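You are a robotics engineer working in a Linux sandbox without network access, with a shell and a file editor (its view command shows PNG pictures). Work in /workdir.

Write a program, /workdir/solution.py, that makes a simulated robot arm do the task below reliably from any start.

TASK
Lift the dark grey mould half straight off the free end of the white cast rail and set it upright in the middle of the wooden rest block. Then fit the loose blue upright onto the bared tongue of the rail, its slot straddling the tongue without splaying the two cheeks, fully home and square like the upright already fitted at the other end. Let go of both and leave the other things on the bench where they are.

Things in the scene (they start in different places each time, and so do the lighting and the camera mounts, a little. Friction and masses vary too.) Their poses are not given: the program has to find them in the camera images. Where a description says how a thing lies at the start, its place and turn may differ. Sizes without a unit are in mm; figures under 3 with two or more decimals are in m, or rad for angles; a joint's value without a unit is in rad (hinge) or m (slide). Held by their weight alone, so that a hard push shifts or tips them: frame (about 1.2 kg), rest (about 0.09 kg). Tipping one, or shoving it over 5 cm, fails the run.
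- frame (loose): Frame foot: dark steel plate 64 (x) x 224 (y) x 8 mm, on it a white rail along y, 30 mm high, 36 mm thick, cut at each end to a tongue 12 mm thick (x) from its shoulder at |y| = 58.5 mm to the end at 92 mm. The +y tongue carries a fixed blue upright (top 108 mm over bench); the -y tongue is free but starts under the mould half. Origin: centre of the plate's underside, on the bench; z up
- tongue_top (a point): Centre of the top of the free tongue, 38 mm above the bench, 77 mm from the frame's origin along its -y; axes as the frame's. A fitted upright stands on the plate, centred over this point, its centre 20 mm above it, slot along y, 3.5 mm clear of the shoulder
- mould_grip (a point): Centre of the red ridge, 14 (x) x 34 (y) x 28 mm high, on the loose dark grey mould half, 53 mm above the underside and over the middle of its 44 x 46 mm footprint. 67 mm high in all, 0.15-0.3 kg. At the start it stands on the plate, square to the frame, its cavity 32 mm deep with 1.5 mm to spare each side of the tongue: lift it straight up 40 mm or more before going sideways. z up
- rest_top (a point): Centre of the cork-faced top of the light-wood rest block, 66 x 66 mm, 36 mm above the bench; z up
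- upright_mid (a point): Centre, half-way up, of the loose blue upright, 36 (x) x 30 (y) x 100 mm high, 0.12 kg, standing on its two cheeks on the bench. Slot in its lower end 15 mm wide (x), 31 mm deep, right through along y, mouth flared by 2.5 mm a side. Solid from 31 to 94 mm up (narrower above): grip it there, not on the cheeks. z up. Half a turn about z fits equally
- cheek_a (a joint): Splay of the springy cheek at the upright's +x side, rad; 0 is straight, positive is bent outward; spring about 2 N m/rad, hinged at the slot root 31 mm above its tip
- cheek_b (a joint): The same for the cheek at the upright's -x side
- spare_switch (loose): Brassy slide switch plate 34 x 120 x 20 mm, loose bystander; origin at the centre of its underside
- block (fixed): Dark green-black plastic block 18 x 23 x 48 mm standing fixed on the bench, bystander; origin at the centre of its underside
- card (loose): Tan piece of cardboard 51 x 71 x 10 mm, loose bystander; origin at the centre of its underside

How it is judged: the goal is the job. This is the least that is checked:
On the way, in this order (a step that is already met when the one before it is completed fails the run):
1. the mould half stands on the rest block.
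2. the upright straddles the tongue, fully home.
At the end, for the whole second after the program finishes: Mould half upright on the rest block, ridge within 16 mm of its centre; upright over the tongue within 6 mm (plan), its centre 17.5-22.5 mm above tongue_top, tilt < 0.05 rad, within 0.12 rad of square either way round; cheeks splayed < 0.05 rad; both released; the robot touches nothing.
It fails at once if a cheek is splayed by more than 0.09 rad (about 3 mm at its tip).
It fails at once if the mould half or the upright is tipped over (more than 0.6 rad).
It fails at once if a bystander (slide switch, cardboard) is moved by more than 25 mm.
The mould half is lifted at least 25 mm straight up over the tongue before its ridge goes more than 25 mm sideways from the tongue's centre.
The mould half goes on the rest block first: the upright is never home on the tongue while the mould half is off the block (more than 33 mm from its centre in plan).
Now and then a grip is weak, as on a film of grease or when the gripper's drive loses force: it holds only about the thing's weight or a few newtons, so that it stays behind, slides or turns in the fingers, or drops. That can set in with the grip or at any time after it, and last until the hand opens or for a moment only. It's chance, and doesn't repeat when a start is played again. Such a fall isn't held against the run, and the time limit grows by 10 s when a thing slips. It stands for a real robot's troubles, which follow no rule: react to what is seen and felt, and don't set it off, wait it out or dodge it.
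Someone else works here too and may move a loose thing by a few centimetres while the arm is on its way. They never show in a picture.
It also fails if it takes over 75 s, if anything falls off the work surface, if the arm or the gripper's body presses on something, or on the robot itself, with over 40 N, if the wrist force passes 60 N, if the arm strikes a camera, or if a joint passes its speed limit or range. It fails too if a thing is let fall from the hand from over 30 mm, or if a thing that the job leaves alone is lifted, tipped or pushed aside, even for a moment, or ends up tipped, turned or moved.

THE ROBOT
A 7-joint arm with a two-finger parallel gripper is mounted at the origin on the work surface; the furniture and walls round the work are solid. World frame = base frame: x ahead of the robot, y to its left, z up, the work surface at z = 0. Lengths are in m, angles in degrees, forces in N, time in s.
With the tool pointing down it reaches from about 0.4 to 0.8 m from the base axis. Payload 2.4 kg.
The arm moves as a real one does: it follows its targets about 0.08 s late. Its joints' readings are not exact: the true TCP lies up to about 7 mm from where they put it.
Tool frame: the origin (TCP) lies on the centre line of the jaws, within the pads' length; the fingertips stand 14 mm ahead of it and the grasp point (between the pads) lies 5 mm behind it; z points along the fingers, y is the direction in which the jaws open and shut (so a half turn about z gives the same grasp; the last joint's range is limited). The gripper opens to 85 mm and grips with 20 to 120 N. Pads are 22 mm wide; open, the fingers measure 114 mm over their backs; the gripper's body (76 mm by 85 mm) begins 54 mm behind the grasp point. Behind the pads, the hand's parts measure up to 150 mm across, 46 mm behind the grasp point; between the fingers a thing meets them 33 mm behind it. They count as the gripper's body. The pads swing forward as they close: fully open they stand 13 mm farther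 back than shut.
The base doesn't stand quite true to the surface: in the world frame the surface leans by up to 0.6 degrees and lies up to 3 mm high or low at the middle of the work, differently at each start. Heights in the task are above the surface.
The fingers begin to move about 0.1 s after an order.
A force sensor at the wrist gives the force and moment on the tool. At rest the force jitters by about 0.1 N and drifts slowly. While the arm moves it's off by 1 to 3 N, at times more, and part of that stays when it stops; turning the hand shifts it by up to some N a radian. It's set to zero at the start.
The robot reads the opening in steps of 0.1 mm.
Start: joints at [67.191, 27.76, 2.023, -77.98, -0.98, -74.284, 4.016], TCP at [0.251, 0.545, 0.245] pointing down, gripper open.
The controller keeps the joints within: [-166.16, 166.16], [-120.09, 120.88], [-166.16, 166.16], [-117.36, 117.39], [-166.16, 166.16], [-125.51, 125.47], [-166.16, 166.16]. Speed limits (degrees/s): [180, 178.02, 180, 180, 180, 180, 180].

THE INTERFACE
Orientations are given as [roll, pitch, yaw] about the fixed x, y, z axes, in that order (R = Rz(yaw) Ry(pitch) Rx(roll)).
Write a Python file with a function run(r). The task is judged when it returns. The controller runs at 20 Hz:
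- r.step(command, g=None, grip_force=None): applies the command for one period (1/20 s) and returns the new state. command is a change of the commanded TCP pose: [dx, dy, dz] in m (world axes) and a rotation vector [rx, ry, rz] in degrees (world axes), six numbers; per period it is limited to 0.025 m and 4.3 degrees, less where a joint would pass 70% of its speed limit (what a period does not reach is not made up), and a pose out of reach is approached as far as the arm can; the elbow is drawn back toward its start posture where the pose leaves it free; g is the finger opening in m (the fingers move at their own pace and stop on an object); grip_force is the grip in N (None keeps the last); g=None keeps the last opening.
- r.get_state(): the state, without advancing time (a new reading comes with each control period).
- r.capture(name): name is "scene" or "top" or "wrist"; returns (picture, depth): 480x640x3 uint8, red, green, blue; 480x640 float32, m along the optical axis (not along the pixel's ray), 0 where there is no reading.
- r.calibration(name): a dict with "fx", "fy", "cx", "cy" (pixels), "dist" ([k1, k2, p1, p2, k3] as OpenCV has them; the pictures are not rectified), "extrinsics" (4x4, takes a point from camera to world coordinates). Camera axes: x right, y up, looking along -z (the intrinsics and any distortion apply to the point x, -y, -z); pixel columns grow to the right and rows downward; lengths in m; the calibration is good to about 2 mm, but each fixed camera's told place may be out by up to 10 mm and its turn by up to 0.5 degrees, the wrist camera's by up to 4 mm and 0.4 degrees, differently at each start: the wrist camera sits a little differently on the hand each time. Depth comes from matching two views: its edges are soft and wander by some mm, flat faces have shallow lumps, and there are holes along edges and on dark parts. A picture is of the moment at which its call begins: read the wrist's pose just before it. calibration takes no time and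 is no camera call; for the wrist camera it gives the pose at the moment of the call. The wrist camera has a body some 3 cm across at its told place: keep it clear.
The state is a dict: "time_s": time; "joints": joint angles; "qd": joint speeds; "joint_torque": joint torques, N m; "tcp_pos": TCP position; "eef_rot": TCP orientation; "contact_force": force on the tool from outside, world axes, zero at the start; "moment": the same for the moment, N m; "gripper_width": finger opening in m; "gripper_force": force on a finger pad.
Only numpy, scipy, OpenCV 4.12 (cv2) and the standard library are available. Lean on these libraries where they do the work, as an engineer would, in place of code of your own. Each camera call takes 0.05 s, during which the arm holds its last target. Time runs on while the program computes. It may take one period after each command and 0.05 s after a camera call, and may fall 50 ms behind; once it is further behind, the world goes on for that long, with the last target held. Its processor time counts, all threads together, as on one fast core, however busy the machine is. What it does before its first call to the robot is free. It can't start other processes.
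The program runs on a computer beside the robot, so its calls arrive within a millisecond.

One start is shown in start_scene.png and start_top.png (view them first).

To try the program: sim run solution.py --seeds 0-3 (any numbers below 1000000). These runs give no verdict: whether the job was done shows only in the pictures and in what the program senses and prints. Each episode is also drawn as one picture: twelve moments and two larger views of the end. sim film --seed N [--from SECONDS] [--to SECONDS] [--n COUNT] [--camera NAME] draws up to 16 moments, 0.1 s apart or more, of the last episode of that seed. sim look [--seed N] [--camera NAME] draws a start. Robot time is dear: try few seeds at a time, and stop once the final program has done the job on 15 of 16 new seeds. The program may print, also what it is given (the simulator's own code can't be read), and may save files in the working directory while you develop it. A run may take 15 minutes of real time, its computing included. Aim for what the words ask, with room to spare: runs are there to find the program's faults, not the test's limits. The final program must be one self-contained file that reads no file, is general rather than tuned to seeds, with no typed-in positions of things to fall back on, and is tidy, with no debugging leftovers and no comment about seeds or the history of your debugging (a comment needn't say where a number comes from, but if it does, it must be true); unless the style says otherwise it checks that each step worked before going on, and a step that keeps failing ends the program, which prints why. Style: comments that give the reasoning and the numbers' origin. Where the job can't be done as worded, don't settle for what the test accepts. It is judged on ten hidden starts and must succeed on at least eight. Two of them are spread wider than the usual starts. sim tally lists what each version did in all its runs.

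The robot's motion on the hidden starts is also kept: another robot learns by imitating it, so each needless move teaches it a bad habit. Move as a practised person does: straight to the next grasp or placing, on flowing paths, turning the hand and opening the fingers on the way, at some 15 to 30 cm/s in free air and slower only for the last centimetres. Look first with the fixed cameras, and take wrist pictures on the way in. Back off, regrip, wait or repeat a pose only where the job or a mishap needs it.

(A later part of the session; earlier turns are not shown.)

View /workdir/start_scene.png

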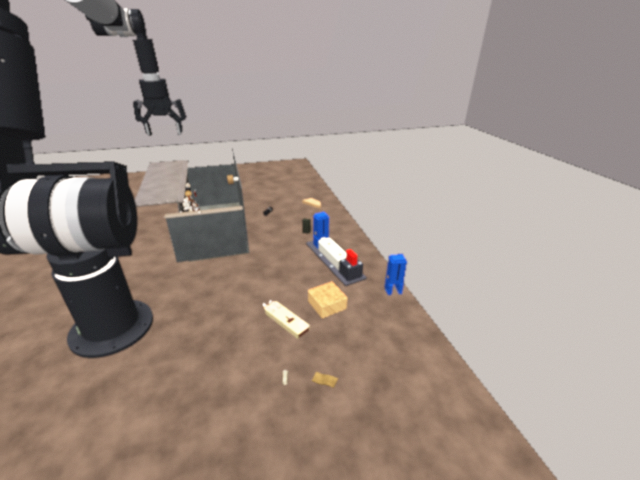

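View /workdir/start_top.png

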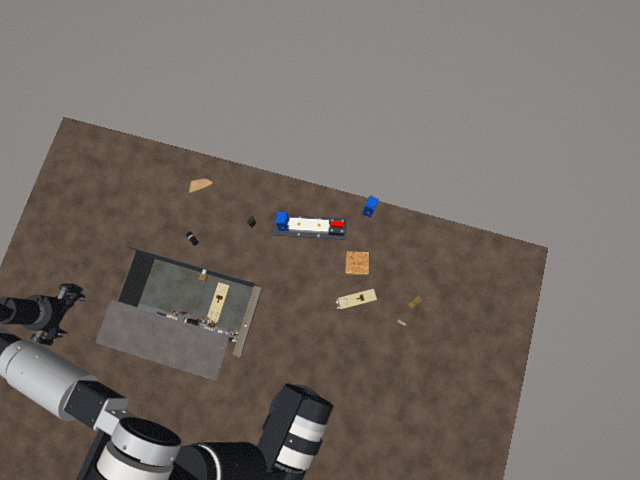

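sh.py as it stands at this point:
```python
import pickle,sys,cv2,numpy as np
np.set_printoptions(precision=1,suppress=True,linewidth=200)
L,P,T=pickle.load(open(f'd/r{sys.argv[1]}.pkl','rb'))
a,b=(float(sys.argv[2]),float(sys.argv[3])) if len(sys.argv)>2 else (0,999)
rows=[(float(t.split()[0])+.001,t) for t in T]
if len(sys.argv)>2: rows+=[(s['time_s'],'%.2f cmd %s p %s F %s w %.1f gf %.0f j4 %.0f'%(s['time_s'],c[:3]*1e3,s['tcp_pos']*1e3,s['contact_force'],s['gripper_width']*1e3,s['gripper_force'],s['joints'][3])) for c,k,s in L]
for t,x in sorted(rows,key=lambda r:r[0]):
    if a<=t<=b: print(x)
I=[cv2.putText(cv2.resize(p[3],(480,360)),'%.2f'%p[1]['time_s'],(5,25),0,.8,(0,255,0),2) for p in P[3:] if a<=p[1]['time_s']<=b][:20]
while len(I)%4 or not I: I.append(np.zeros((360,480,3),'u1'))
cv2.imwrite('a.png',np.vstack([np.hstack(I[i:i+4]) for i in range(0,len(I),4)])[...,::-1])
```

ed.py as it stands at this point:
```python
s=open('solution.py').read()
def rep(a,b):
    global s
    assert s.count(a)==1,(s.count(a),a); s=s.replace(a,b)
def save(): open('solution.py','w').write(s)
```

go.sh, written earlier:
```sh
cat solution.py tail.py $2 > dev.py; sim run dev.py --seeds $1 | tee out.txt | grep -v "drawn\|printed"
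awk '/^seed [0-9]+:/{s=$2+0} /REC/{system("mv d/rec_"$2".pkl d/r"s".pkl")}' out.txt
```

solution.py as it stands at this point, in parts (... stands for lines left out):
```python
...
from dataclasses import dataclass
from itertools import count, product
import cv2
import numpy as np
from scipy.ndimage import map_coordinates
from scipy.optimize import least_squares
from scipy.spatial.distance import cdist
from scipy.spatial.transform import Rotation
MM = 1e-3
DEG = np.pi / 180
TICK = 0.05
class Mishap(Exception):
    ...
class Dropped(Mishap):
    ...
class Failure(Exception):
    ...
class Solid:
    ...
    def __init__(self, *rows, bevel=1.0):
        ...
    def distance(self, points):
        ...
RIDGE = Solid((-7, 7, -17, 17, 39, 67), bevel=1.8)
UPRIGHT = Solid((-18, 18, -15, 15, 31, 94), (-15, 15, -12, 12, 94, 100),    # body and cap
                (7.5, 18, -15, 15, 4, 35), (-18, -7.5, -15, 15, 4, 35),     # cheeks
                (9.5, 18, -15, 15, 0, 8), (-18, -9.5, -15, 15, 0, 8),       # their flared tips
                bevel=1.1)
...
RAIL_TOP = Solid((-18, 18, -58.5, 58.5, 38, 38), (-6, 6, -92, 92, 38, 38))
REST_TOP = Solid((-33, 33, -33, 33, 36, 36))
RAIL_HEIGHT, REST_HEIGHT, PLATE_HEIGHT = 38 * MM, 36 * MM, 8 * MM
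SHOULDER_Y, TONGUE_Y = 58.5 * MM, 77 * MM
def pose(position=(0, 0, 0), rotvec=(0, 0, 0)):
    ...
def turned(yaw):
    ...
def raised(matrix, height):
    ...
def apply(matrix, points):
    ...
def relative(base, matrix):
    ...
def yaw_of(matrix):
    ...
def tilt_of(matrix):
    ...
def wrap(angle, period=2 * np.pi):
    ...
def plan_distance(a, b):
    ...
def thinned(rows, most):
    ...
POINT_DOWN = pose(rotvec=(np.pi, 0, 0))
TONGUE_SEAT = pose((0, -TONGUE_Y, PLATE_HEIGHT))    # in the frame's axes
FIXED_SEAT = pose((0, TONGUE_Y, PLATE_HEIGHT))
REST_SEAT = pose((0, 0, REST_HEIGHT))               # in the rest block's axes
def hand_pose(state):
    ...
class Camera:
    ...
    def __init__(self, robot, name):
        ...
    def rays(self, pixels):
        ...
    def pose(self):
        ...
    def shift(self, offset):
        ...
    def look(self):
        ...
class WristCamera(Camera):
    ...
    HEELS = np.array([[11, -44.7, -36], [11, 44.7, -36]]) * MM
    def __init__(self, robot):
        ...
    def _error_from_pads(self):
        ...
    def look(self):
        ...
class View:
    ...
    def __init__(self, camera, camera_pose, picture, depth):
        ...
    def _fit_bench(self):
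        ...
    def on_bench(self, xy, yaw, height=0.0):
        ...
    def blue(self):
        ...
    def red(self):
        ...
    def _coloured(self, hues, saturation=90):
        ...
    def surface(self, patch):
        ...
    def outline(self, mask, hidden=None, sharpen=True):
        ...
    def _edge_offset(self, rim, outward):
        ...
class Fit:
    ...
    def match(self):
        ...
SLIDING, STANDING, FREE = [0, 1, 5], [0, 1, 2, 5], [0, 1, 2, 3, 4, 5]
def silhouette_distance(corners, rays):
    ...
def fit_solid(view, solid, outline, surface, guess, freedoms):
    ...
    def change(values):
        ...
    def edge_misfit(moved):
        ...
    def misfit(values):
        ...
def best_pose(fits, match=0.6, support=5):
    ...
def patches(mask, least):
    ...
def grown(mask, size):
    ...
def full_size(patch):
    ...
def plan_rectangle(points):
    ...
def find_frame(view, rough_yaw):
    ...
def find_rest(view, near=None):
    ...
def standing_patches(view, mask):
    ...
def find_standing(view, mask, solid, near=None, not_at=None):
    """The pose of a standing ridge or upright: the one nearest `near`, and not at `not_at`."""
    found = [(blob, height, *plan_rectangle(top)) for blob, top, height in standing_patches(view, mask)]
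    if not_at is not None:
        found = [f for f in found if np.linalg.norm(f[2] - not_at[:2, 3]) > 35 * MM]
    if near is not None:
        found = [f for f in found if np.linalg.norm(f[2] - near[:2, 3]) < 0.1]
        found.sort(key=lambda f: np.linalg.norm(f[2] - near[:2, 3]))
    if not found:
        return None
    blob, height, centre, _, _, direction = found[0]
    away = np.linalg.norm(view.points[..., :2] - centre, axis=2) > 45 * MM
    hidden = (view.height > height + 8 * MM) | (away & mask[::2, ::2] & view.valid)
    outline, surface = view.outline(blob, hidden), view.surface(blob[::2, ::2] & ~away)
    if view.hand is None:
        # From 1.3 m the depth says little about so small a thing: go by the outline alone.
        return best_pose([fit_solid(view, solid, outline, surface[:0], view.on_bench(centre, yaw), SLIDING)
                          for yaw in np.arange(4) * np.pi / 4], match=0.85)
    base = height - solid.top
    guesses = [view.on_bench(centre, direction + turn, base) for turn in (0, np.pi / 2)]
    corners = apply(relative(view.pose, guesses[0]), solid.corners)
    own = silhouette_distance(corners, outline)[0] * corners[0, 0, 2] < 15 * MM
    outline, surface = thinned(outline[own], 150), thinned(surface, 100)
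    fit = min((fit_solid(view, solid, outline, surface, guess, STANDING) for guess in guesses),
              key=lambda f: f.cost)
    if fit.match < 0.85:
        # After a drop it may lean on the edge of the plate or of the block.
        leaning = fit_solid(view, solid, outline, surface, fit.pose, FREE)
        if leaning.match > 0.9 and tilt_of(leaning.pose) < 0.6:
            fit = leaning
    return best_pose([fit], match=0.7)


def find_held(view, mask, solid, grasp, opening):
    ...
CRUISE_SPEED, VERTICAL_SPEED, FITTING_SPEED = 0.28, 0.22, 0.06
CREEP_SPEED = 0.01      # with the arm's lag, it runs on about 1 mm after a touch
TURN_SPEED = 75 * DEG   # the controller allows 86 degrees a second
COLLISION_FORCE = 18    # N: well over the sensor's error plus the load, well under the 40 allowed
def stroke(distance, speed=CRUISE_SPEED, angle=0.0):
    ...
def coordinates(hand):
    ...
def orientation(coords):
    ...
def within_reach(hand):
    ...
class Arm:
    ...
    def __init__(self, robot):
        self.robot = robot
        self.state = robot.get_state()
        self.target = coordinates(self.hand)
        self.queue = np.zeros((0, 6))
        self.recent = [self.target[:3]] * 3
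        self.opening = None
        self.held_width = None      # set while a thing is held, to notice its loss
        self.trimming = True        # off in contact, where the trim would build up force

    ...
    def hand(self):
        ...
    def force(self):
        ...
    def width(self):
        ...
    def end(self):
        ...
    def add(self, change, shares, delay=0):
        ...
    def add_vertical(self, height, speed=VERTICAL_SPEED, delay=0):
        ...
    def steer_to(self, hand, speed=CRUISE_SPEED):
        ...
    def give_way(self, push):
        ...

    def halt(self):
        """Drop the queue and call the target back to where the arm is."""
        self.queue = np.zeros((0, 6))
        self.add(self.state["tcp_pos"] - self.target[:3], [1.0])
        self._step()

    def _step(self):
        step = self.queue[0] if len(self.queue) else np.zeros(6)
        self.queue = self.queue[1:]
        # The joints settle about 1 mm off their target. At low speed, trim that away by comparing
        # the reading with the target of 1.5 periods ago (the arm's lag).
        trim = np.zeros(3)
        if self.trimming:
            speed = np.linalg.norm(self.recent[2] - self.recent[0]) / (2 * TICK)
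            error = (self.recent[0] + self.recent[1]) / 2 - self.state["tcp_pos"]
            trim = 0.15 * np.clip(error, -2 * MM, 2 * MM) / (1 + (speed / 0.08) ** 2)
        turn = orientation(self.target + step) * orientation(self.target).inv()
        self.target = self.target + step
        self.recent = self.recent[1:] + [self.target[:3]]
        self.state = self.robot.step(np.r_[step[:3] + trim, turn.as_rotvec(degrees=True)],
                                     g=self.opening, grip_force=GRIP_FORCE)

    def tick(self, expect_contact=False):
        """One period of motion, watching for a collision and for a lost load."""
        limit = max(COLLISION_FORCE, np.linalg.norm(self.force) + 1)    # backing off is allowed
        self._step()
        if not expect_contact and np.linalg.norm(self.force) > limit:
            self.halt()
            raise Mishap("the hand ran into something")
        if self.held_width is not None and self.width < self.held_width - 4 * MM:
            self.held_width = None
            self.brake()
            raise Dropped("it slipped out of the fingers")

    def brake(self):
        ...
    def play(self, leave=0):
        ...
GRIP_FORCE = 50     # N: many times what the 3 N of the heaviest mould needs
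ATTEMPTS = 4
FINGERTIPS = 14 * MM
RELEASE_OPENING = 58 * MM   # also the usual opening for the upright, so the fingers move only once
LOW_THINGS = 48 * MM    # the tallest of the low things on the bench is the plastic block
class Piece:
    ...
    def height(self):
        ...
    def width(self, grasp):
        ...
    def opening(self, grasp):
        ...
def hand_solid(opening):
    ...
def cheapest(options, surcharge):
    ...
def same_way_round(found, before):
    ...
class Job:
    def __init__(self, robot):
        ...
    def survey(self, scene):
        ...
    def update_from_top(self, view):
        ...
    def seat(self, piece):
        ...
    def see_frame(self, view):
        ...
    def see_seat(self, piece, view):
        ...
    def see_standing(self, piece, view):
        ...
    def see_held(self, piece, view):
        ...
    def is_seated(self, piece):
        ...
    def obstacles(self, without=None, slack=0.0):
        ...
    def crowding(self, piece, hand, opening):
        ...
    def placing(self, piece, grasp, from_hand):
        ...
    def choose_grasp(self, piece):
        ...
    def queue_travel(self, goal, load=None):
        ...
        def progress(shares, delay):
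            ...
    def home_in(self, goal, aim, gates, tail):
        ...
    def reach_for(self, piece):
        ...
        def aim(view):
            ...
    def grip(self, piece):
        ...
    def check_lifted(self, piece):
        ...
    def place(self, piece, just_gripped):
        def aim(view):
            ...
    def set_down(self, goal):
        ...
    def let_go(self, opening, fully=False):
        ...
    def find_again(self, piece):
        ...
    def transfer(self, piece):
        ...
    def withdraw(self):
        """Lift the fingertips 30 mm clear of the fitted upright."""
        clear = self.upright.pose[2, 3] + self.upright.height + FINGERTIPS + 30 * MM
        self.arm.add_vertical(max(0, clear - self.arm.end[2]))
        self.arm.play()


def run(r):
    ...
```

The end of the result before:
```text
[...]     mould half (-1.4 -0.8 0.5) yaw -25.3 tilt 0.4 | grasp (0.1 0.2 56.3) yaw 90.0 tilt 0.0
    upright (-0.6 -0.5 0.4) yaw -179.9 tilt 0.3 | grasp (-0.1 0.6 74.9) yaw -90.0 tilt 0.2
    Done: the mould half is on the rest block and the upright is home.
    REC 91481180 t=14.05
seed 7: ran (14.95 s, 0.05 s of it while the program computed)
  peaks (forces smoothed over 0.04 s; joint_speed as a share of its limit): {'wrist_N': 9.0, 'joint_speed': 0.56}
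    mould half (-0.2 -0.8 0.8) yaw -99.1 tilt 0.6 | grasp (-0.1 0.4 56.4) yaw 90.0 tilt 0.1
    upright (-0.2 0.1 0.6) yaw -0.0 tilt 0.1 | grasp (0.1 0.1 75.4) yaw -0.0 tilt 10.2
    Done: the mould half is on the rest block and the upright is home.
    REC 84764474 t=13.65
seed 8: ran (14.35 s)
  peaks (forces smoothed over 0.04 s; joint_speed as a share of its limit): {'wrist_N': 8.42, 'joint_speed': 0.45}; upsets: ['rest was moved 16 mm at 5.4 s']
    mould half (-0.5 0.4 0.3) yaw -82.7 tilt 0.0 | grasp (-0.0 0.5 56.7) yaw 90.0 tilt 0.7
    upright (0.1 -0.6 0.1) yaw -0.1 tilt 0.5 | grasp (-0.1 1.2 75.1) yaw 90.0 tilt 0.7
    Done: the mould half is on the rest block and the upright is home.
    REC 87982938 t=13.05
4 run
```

```bash
cd /workdir; cat > pl.py <<'E'
import pickle,sys,cv2,numpy as np
I=[]
for s in sys.argv[1:]:
    L,P,T=pickle.load(open(f'd/r{s}.pkl','rb'));S=[x[2] for x in L]
    t=np.array([x['time_s'] for x in S]);p=np.array([x['tcp_pos'] for x in S]);F=np.array([x['contact_force'] for x in S]);J=np.array([x['joints'] for x in S])
    v=np.r_[0,np.linalg.norm(np.diff(p,axis=0),axis=1)/np.diff(t)]
    im=np.full((260,1800,3),255,'u1');k=1780/max(15,t[-1])
    for y in (0,.1,.2,.3): cv2.line(im,(0,int(250-y*600)),(1800,int(250-y*600)),(220,220,220))
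    for q in P: cv2.line(im,(int(q[1]['time_s']*k),0),(int(q[1]['time_s']*k),260),(200,200,200))
    for y,c in((v,(0,0,255)),(p[:,2],(255,0,0)),(np.linalg.norm(F,axis=1)/100,(0,160,0)),(np.array([x['gripper_width'] for x in S]),(0,0,0)),(J[:,6]/1000+.2,(200,0,200))):
        cv2.polylines(im,[np.c_[t*k,250-y*600].astype(np.int32)],False,c,1,cv2.LINE_AA)
    cv2.putText(im,s+' j4min %.0f j7 %.0f..%.0f'%(J[:,3].min(),J[:,6].min(),J[:,6].max()),(5,20),0,.6,(0,0,0));I.append(im)
cv2.imwrite('b.png',np.vstack(I))
E
python3 pl.py 1 2 5 6 7 8; python3 sh.py 7 | grep -B1 see_frame | grep fit; cp $(ls -t pics/*_5.png | head -1) c.png
```

View /workdir/b.png

View /workdir/a.png

View /workdir/c.png

```text
2.80      fit ['0.11/0.97/31'] (630.4 -4.2 -0.7) yaw -16.6 tilt 0.4
3.10      fit ['0.12/0.97/21'] (630.5 -4.0 -0.4) yaw -16.6 tilt 0.5
10.95      fit ['0.09/0.99/29'] (630.2 -3.4 -0.6) yaw -16.6 tilt 0.7
11.25      fit ['0.08/1.00/35'] (629.9 -3.3 -0.6) yaw -16.7 tilt 0.8
11.65      fit ['0.07/1.00/30'] (630.0 -3.5 -0.5) yaw -16.7 tilt 0.8
12.70      fit ['0.10/0.99/21'] (630.4 -3.8 -0.4) yaw -16.7 tilt 0.8
```

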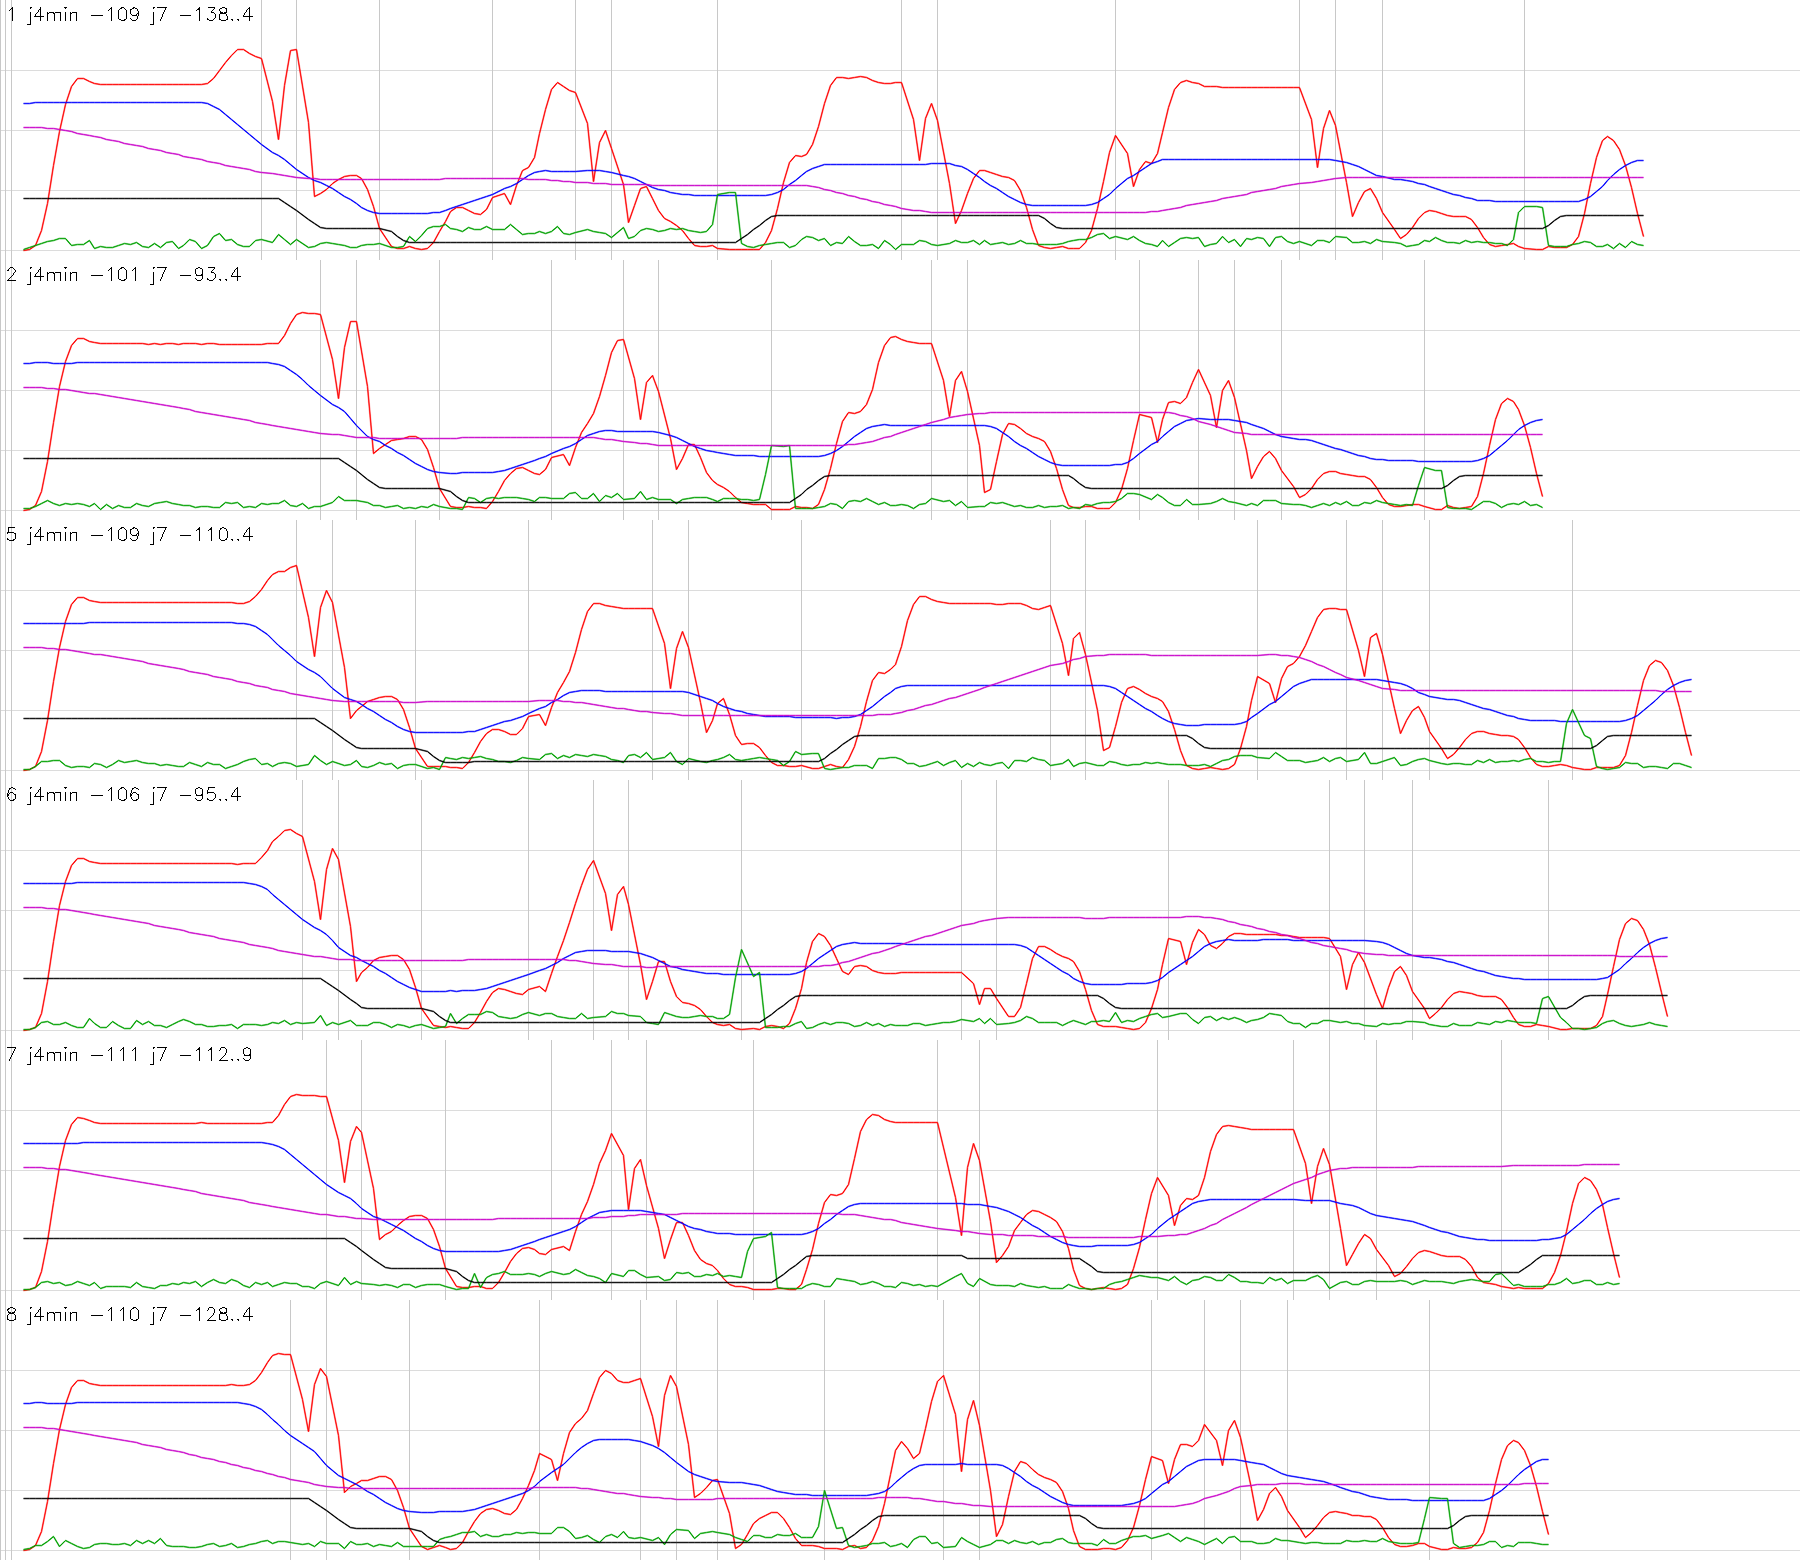

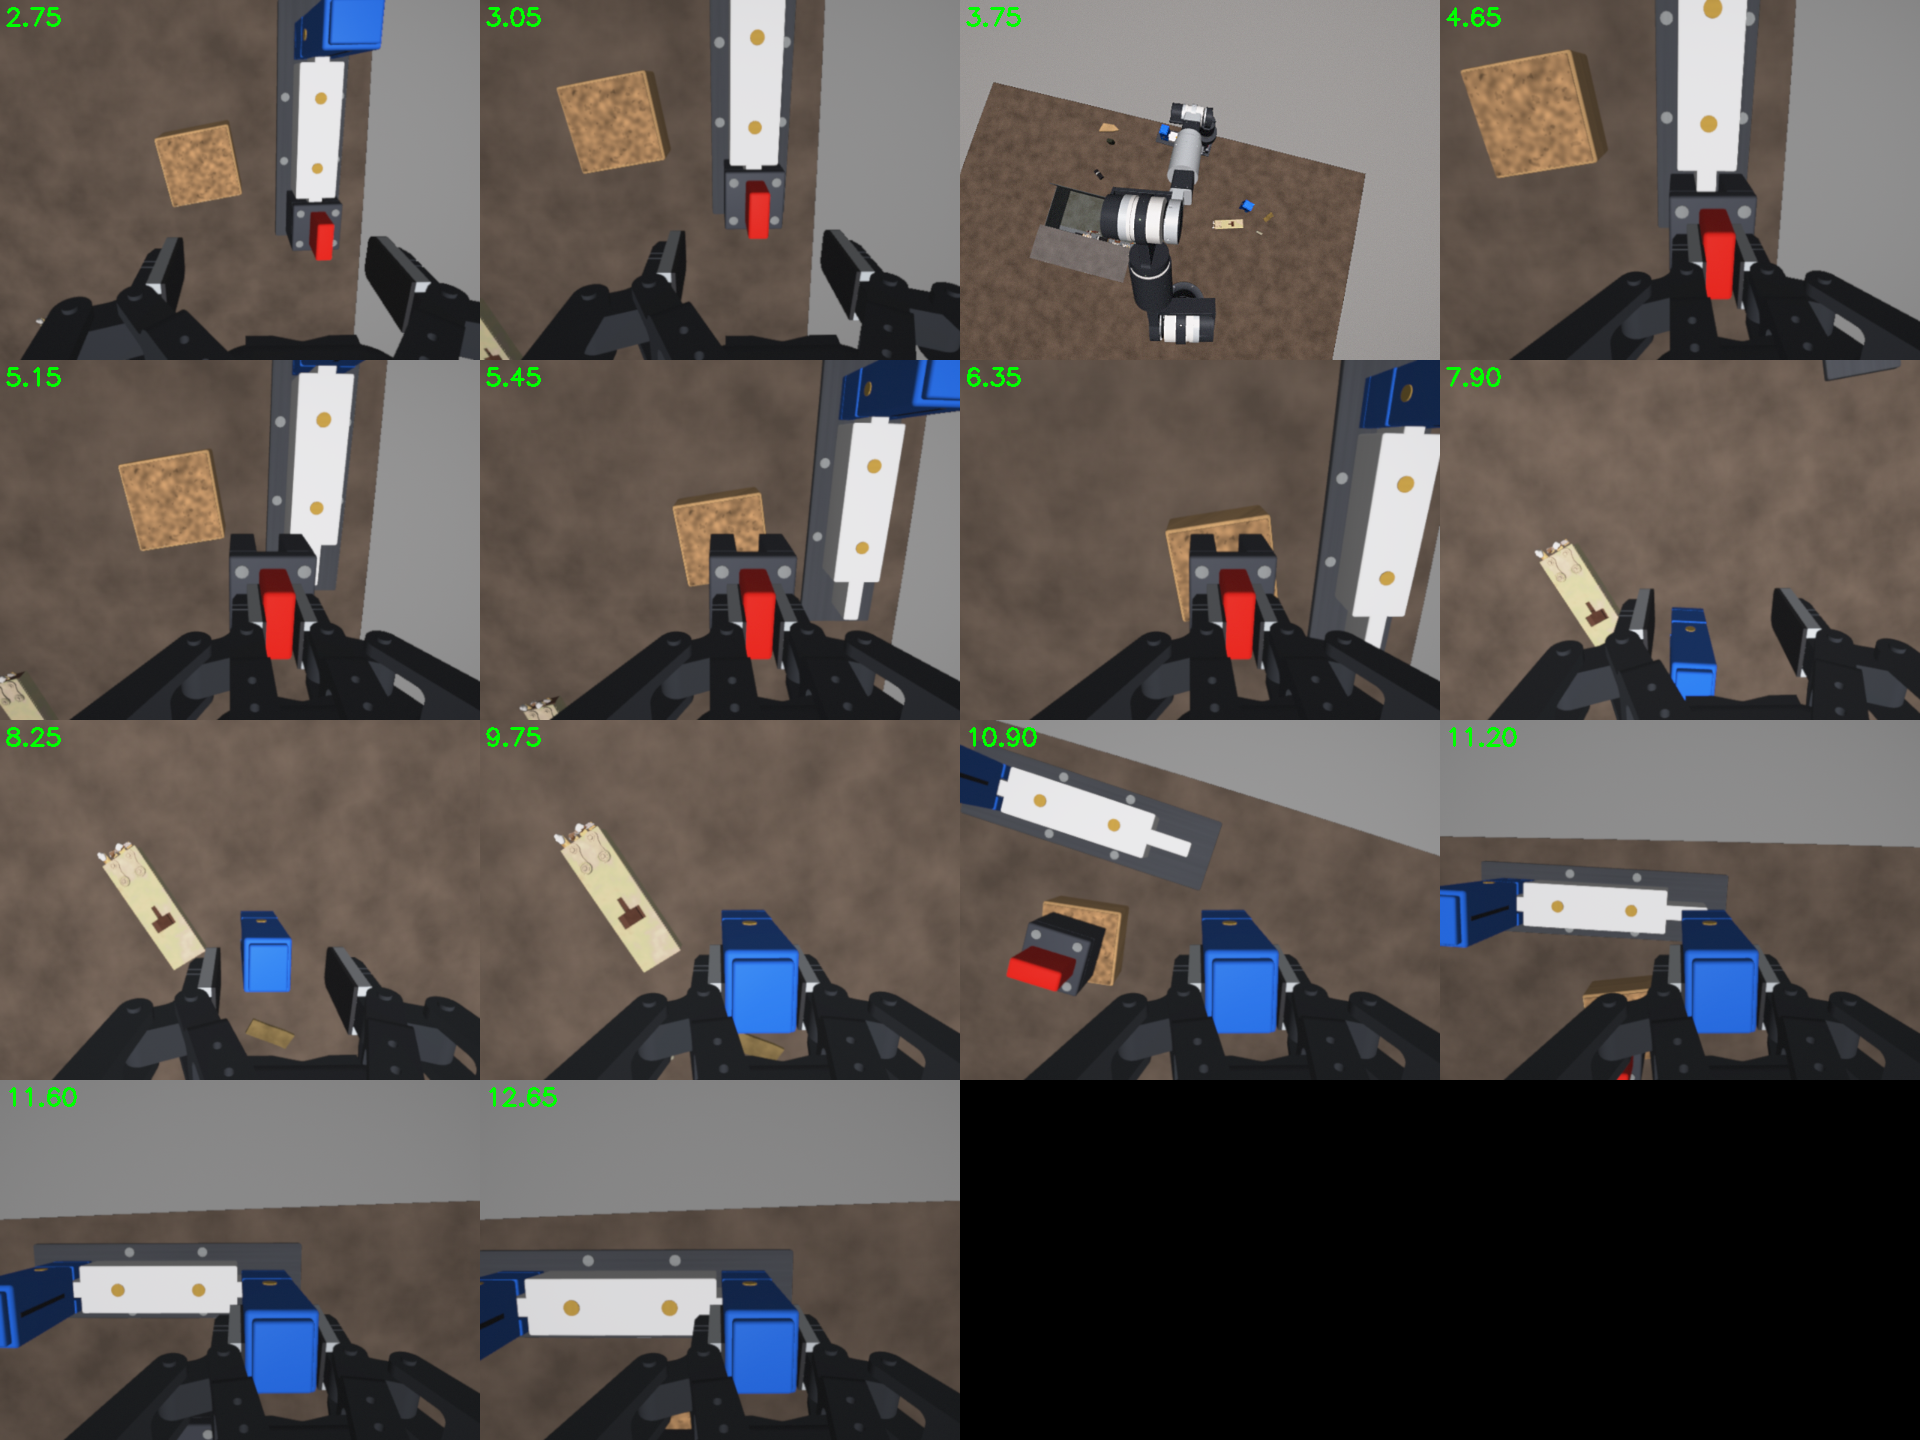

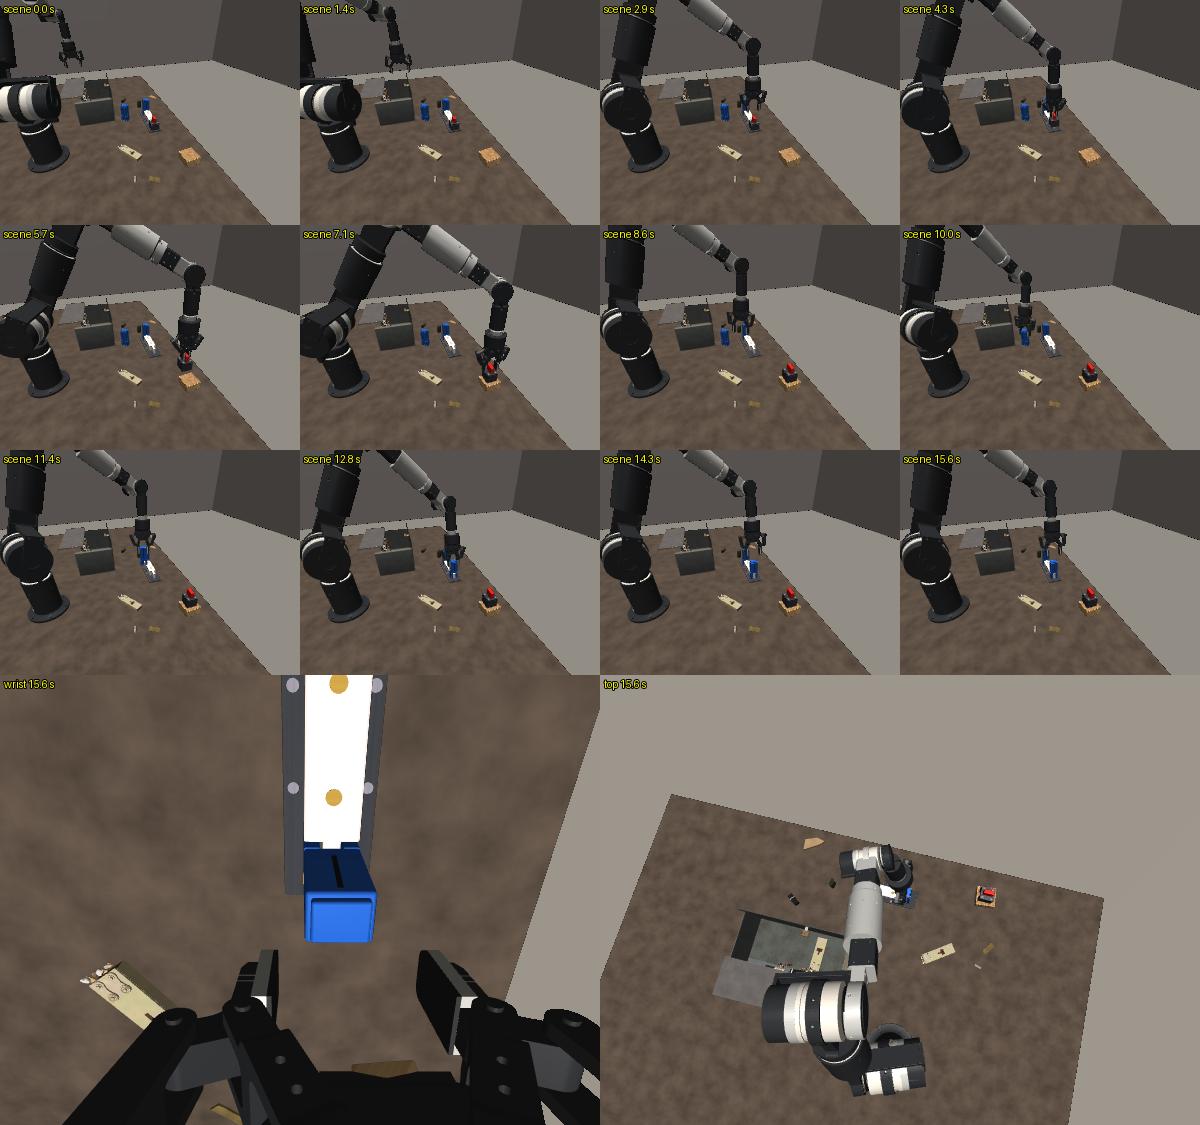

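```bash
cd /workdir; python3 sh.py 7 12.3 12.9 | cut -c1-120; python3 - <<'E'
from ed import *
import ed
def between(a,b,new):
    i=ed.s.index(a);j=ed.s.index(b,i);ed.s=ed.s[:i]+new+ed.s[j:]
between("    def _step(self):","    def tick(self",'''    def _step(self):
        step = self.queue[0] if len(self.queue) else np.zeros(6)
        self.queue = self.queue[1:]
        # The controller drops what exceeds 25 mm or 4.3 degrees a period, so carry that over.
        excess = max(np.linalg.norm(step[:3]) / (22 * MM), np.linalg.norm(step[3:]) / (4 * DEG))
        if excess > 1:
            self.add(step * (1 - 1 / excess), [1.0])
            step = step / excess
        # The hand settles about 1 mm off its target. At low speed, trim that away by comparing
        # the reading with the target of 1.5 periods ago (the arm's lag). Angles are weighed
        # against lengths by a lever of 0.15 m.
        trim = np.zeros(6)
        if self.trimming:
            lever = np.repeat((1, 0.15), 3)
            speed = np.linalg.norm((self.recent[2] - self.recent[0]) * lever) / (2 * TICK)
            error = (self.recent[0] + self.recent[1]) / 2 - coordinates(self.hand)
            trim = 0.15 * np.clip(error, -2 * MM / lever, 2 * MM / lever) / (1 + (speed / 0.08) ** 2)
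        turn = orientation(self.target + step + trim) * orientation(self.target).inv()
        self.target = self.target + step
        self.recent = self.recent[1:] + [self.target]
        self.state = self.robot.step(np.r_[(step + trim)[:3], turn.as_rotvec(degrees=True)],
                                     g=self.opening, grip_force=GRIP_FORCE)

''')
rep("self.recent = [self.target[:3]] * 3","self.recent = [self.target] * 3")
rep('''        return best_pose([fit_solid(view, solid, outline, surface[:0], view.on_bench(centre, yaw), SLIDING)
                          for yaw in np.arange(4) * np.pi / 4], match=0.85)''','''        # To replace an earlier sighting it must be in full view, not partly behind the arm.
        guesses = [view.on_bench(centre, yaw) for yaw in np.arange(4) * np.pi / 4]
        fits = [fit_solid(view, solid, outline, surface[:0], guess, SLIDING) for guess in guesses]
        return best_pose(fits, match=0.5 if near is None else 0.85)''')
rep('''        self.arm.add_vertical(max(0, clear - self.arm.end[2]))
        self.arm.play()
''','''        self.arm.add_vertical(max(0, clear - self.arm.end[2]))
        self.arm.play()
        if not (self.see_standing(self.upright, self.wrist.look()) and self.is_seated(self.upright)):
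            raise Failure("the last picture does not confirm that the upright stayed home")
''')
rep("clear of the fitted upright.","clear of the fitted upright and see that it stayed put.")
save()
E
cat > inj1.py <<'E'
# fault: first grip of each piece does not hold (it stays behind)
_n=[0,None,1.0]
def _st(s,c,**k):
    st=s.r.get_state(); g=k['g']; k2=dict(k)
    if g==0 and _n[2]!=0: _n[0]+=1; _n[1]=st['tcp_pos'][2]
    _n[2]=g
    if g==0 and _n[0] in(1,3) and st['tcp_pos'][2]-_n[1]<(.024 if _n[0]==1 else .036): k2['g']=.0146 if _n[0]==1 else .0368
    st=s.r.step(c,**k2); _L.append((c,k,st)); return st
_R.step=_st
E
cat > inj2.py <<'E'
# fault: first carry of each piece is dropped on the way
_n=[0,None,1.0,0]
def _st(s,c,**k):
    st=s.r.get_state(); g=k['g']; k2=dict(k)
    if g==0 and _n[2]!=0: _n[0]+=1; _n[1]=st['tcp_pos'].copy(); _n[3]=0
    _n[2]=g
    if g==0 and _n[0] in(1,3) and np.linalg.norm((st['tcp_pos']-_n[1])[:2])>(.11 if _n[0]==1 else .02) and _n[3]<3: _n[3]+=1; k2['g']=.016 if _n[0]==1 else .038
    st=s.r.step(c,**k2); _L.append((c,k,st)); return st
_R.step=_st
E
bash go.sh 3 inj1.py; python3 sh.py 3 | grep -v see_frame | cut -c1-130; bash go.sh 0 inj2.py; python3 sh.py 0 4.5 30 | grep -v "cmd\|see_frame"| cut -c1-130
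```

View /workdir/a.png

```text
12.30 cmd [ 0.   0.  -2.2] p [608.3 -78.3  89.8] F [-0.2 -0.7 -1.2] w 29.6 gf 31 j4 -91
12.35 cmd [ 0.   0.  -1.5] p [608.3 -78.2  87.3] F [-0.3 -0.8 -1.4] w 29.6 gf 31 j4 -91
12.40 cmd [ 0.   0.  -0.6] p [608.1 -78.2  85.4] F [-0.5 -0.6 -1.5] w 29.6 gf 31 j4 -91
12.45 cmd [ 0.1  0.  -0.4] p [608.1 -78.2  84.3] F [-0.5 -0.8 -1.2] w 29.6 gf 31 j4 -91
12.50 cmd [ 0.1  0.  -0.4] p [608.2 -78.2  83.7] F [-0.6 -0.7 -1.1] w 29.6 gf 31 j4 -91
12.55 cmd [ 0.   0.  -0.4] p [608.3 -78.3  83.2] F [-0.4 -0.7 -1.2] w 29.6 gf 31 j4 -91
12.60 cmd [ 0.   0.  -0.4] p [608.6 -78.4  82.9] F [-0.5 -0.6  2.6] w 29.6 gf 31 j4 -91
12.65 cmd [ 0.1 -0.2  0.5] p [608.8 -78.4  82.7] F [-0.6 -0.3  2.7] w 29.6 gf 31 j4 -91
12.65 set_down  gap 0.3
12.70      fit ['0.10/0.99/21'] (630.4 -3.8 -0.4) yaw -16.7 tilt 0.8
12.70 see_frame True 
12.70 see_seat True 
12.70      fit ['0.08/1.00/30'] (608.2 -77.6 7.3) yaw -16.7 tilt 0.8
12.70 see_held True grasp (0.1 0.1 75.4) yaw -0.0 tilt 10.2
12.70 is_seated True (-0.2 0.1 0.6) yaw -0.0 tilt 0.1 | grasp (0.1 0.1 75.4) yaw -0.0 tilt 10.2
12.75 cmd [0. 0. 0.] p [608.8 -78.4  82.9] F [-0.1 -0.5 -0.6] w 29.6 gf 30 j4 -92
12.80 cmd [0. 0. 0.] p [608.6 -78.4  82.9] F [-0.1 -0.5 -0.7] w 29.6 gf 30 j4 -92
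12.85 cmd [0. 0. 0.] p [608.5 -78.5  83. ] F [-0.3 -0.5  0. ] w 35.6 gf 0 j4 -92
12.90 cmd [0. 0. 0.] p [608.6 -78.4  83.1] F [-0.2 -0.5  0.2] w 43.0 gf 0 j4 -92
seed 3: ran (19.03 s, 0.08 s of it while the program computed)
  peaks (forces smoothed over 0.04 s; joint_speed as a share of its limit): {'wrist_N': 9.31, 'joint_speed': 0.34}; upsets: ['rest was moved 25 mm at 2.7 s']
    mould half, at 4.9 s: it slipped out of the fingers
    mould half (105.8 -117.6 -28.4) yaw -96.4 tilt 0.6 | grasp (0.4 0.7 87.9) yaw 90.0 tilt 0.3
    mould half (0.1 -0.9 0.8) yaw -97.7 tilt 0.4 | grasp (0.0 0.1 56.6) yaw 90.0 tilt 0.9
    upright, at 12.3 s: it slipped out of the fingers
    upright (-116.5 57.6 -7.5) yaw 155.9 tilt 0.0 | grasp (1.2 -0.8 105.1) yaw -90.0 tilt 0.0
    upright (0.2 -0.6 0.6) yaw 180.0 tilt 0.3 | grasp (0.0 0.3 75.4) yaw -90.0 tilt 0.1
    upright (0.4 -0.5 0.6) yaw -179.7 tilt 0.0 | grasp (0.0 0.3 75.4) yaw -90.0 tilt 0.1
    Done: the mould half is on the rest block and the upright is home.
    REC 87708119 t=17.65
1 run
0.10      fit ['0.21/0.89/6'] (595.4 -47.5 -2.0) yaw -8.1 tilt 0.4
0.10      fit ['0.12/1.00/17', '0.43/0.82/14', '0.33/0.87/16', '0.12/1.00/17'] (477.8 -48.9 -2.8) yaw 151.9 tilt 0.4
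0.15 survey  (-0.5 0.2 1.9) yaw 0.2 tilt 0.0
0.15 choose_grasp  grasp (0.0 0.0 57.0) yaw 90.0 tilt 0.0
2.90      fit ['0.15/0.96/33'] (593.7 -33.2 -3.9) yaw -7.7 tilt 0.4
2.90      fit ['0.08/1.00/21'] (582.8 -116.7 3.3) yaw 172.7 tilt 0.4
2.90 see_standing True 
3.20      fit ['0.23/0.91/20'] (594.3 -32.9 -3.7) yaw -7.7 tilt 0.4
3.20      fit ['0.09/1.00/24'] (583.1 -116.3 4.0) yaw 172.8 tilt 0.4
3.20 see_standing True 
3.20 home_in  
4.60 grip  
4.85      fit ['0.10/1.00/47'] (582.5 -116.1 4.2) yaw -7.2 tilt 0.7
4.85 see_held True grasp (0.4 0.7 87.9) yaw 90.0 tilt 0.3
4.90 check_lifted EXC 
5.40 let_go  
5.45      fit ['0.25/0.91/23'] (594.5 -33.0 -3.5) yaw -7.7 tilt 0.4
5.45      fit ['0.10/1.00/28'] (582.5 -116.3 4.3) yaw 173.2 tilt 0.4
5.45 see_standing True 
5.45 find_again  
5.45 is_seated False (105.8 -117.6 -28.4) yaw -96.4 tilt 0.6 | grasp (0.4 0.7 87.9) yaw 90.0 tilt 0.3
5.45 choose_grasp  grasp (0.0 0.0 57.0) yaw 90.0 tilt 0.0
7.05 grip  
7.30      fit ['0.11/1.00/25'] (582.2 -116.4 35.7) yaw -6.8 tilt 0.4
7.30 see_held True grasp (0.0 0.2 56.7) yaw 90.0 tilt 0.1
7.30 check_lifted  
7.95      fit ['0.11/1.00/25'] (517.1 -174.7 74.2) yaw -6.7 tilt 0.3
7.95 see_held True grasp (0.1 0.2 56.6) yaw 90.0 tilt 0.0
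7.95      fit ['0.26/0.93/41', '0.26/0.93/41', '0.26/0.93/41'] (466.5 -217.5 -5.4) yaw 91.1 tilt 0.4
7.95 see_seat True 
8.25      fit ['0.11/1.00/24'] (476.7 -210.4 69.8) yaw -6.8 tilt 0.3
8.25 see_held True grasp (-0.0 0.2 56.7) yaw 90.0 tilt 0.5
8.25      fit ['0.33/0.87/59', '0.33/0.87/59'] (466.6 -218.9 -5.4) yaw 91.2 tilt 0.5
8.25 see_seat True 
8.25 home_in  
9.10 set_down  gap 0.7
9.15      fit ['0.41/0.85/44', '0.41/0.87/46'] (466.3 -219.1 -5.4) yaw 90.9 tilt 0.5
9.15 see_seat True 
9.15      fit ['0.11/1.00/24'] (467.0 -219.2 31.5) yaw -6.8 tilt 0.3
9.15 see_held True grasp (0.0 0.1 56.6) yaw 90.0 tilt 0.9
9.15 is_seated True (0.1 -0.9 0.8) yaw -97.7 tilt 0.4 | grasp (0.0 0.1 56.6) yaw 90.0 tilt 0.9
9.35 let_go  
9.35 choose_grasp  grasp (0.0 0.0 76.0) yaw -90.0 tilt 0.0
10.35      fit ['0.12/1.00/29'] (593.9 -33.2 -4.0) yaw -8.3 tilt 0.4
10.35      fit ['0.10/1.00/34'] (475.8 -35.9 -3.9) yaw 147.7 tilt 0.4
10.35 see_standing True 
10.65      fit ['0.11/1.00/27'] (593.4 -33.4 -4.3) yaw -8.2 tilt 0.4
10.65      fit ['0.10/1.00/33'] (475.4 -36.1 -4.0) yaw 147.8 tilt 0.4
10.65 see_standing True 
10.65 home_in  
11.70 grip  
12.15      fit ['0.13/0.99/62'] (475.3 -36.1 -3.9) yaw 147.9 tilt 0.4
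12.15 see_held True grasp (1.2 -0.8 105.1) yaw -90.0 tilt 0.0
12.30 check_lifted EXC 
12.70 let_go  
12.75      fit ['0.12/1.00/33'] (593.3 -33.5 -4.3) yaw -8.2 tilt 0.4
12.75      fit ['0.09/1.00/33'] (475.3 -36.1 -4.0) yaw 147.7 tilt 0.4
12.75 see_standing True 
12.75 find_again  
12.75 is_seated False (-116.5 57.6 -7.5) yaw 155.9 tilt 0.0 | grasp (1.2 -0.8 105.1) yaw -90.0 tilt 0.0
12.75 choose_grasp  grasp (0.0 0.0 76.0) yaw -90.0 tilt 0.0
13.80 grip  
14.25      fit ['0.12/1.00/65'] (475.2 -35.0 26.0) yaw 147.7 tilt 0.6
14.25 see_held True grasp (0.3 0.3 75.4) yaw -90.0 tilt 0.1
14.25 check_lifted  
14.80      fit ['0.12/1.00/65'] (525.7 -68.8 76.0) yaw 158.9 tilt 0.6
14.80 see_held True grasp (0.3 0.3 75.4) yaw -90.0 tilt 0.2
14.80      fit ['0.13/1.00/31'] (593.3 -33.2 -4.0) yaw -8.2 tilt 0.4
14.80 see_seat True 
15.10      fit ['0.12/1.00/67'] (573.7 -102.5 72.7) yaw 169.2 tilt 0.5
15.10 see_held True grasp (0.3 0.4 75.4) yaw -90.0 tilt 0.1
15.10      fit ['0.18/0.95/19'] (593.5 -32.9 -3.6) yaw -8.2 tilt 0.4
15.10 see_seat True 
15.50      fit ['0.13/1.00/66'] (582.3 -108.8 46.6) yaw 171.8 tilt 0.4
15.50 see_held True grasp (0.3 0.4 75.4) yaw -90.0 tilt 0.1
15.50      fit ['0.20/0.95/14'] (593.6 -32.9 -3.4) yaw -8.3 tilt 0.4
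15.50 see_seat True 
15.50 home_in  
16.60 set_down  gap 0.5
16.65      fit ['0.21/0.94/18'] (593.8 -33.1 -3.4) yaw -8.2 tilt 0.4
16.65 see_seat True 
16.65      fit ['0.10/1.00/47'] (582.9 -110.0 4.7) yaw 171.7 tilt 0.2
16.65 see_held True grasp (0.0 0.3 75.4) yaw -90.0 tilt 0.1
16.65 is_seated True (0.2 -0.6 0.6) yaw 180.0 tilt 0.3 | grasp (0.0 0.3 75.4) yaw -90.0 tilt 0.1
16.85 let_go  
17.65      fit ['0.16/0.94/19'] (593.4 -32.9 -3.6) yaw -8.2 tilt 0.4
17.65      fit ['0.16/0.94/25'] (582.7 -109.6 4.4) yaw 172.1 tilt 0.4
17.65 see_standing True 
17.65 is_seated True (0.4 -0.5 0.6) yaw -179.7 tilt 0.0 | grasp (0.0 0.3 75.4) yaw -90.0 tilt 0.1
seed 0: ran (9.55 s)
  peaks (forces smoothed over 0.04 s; joint_speed as a share of its limit): {'wrist_N': 55.97, 'joint_speed': 0.2}
    mould half, at 5.8 s: it slipped out of the fingers
    mould half (28.2 31.2 -62.9) yaw -108.0 tilt 0.4 | grasp (0.3 0.1 56.2) yaw 90.0 tilt 0.1
    mould half, at 7.2 s: a finger landed on something
    mould half (27.9 30.8 -63.3) yaw -105.2 tilt 0.4 | grasp (0.0 0.0 57.0) yaw 90.0 tilt 0.0
    mould half, at 7.9 s: the hand ran into something
    mould half (27.8 30.9 -63.3) yaw -105.0 tilt 0.4 | grasp (0.0 0.0 57.0) yaw 90.0 tilt 0.0
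    mould half, at 8.2 s: the hand ran into something
    Stopped: the mould half was not seated in 4 attempts.
    REC 78516216 t=8.25
1 run
4.50 grip  
4.70      fit ['0.10/1.00/24'] (558.8 -104.8 36.3) yaw -21.9 tilt 0.8
4.70 see_held True grasp (0.3 0.1 56.2) yaw 90.0 tilt 0.1
4.70 check_lifted  
5.75 home_in EXC 
6.25 let_go  
6.30      fit ['0.34/0.79/12'] (456.3 -358.2 -27.2) yaw 159.2 tilt 0.7
6.30 see_standing True 
6.30 find_again  
6.30 is_seated False (28.2 31.2 -62.9) yaw -108.0 tilt 0.4 | grasp (0.3 0.1 56.2) yaw 90.0 tilt 0.1
6.30 choose_grasp  grasp (0.0 0.0 57.0) yaw 90.0 tilt 0.0
6.45      fit ['0.37/0.79/12'] (456.2 -358.5 -27.4) yaw 159.6 tilt 0.7
6.45 see_standing True 
6.75      fit ['0.33/0.81/19'] (456.2 -358.7 -27.3) yaw 160.3 tilt 0.7
6.75 see_standing True 
6.75 home_in  
7.15 grip EXC 
7.45 let_go  
7.50      fit ['0.36/0.78/17'] (456.7 -358.5 -27.6) yaw 161.9 tilt 0.7
7.50 see_standing True 
7.50 find_again  
7.50 is_seated False (27.9 30.8 -63.3) yaw -105.2 tilt 0.4 | grasp (0.0 0.0 57.0) yaw 90.0 tilt 0.0
7.50 choose_grasp  grasp (0.0 0.0 57.0) yaw 90.0 tilt 0.0
7.90 grip EXC 
7.95 let_go  
8.00      fit ['0.38/0.78/18'] (456.6 -358.6 -27.6) yaw 162.1 tilt 0.7
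8.00 see_standing True 
8.00 find_again  
8.00 is_seated False (27.8 30.9 -63.3) yaw -105.0 tilt 0.4 | grasp (0.0 0.0 57.0) yaw 90.0 tilt 0.0
8.00 choose_grasp  grasp (0.0 0.0 57.0) yaw 90.0 tilt 0.0
8.25 grip EXC
```

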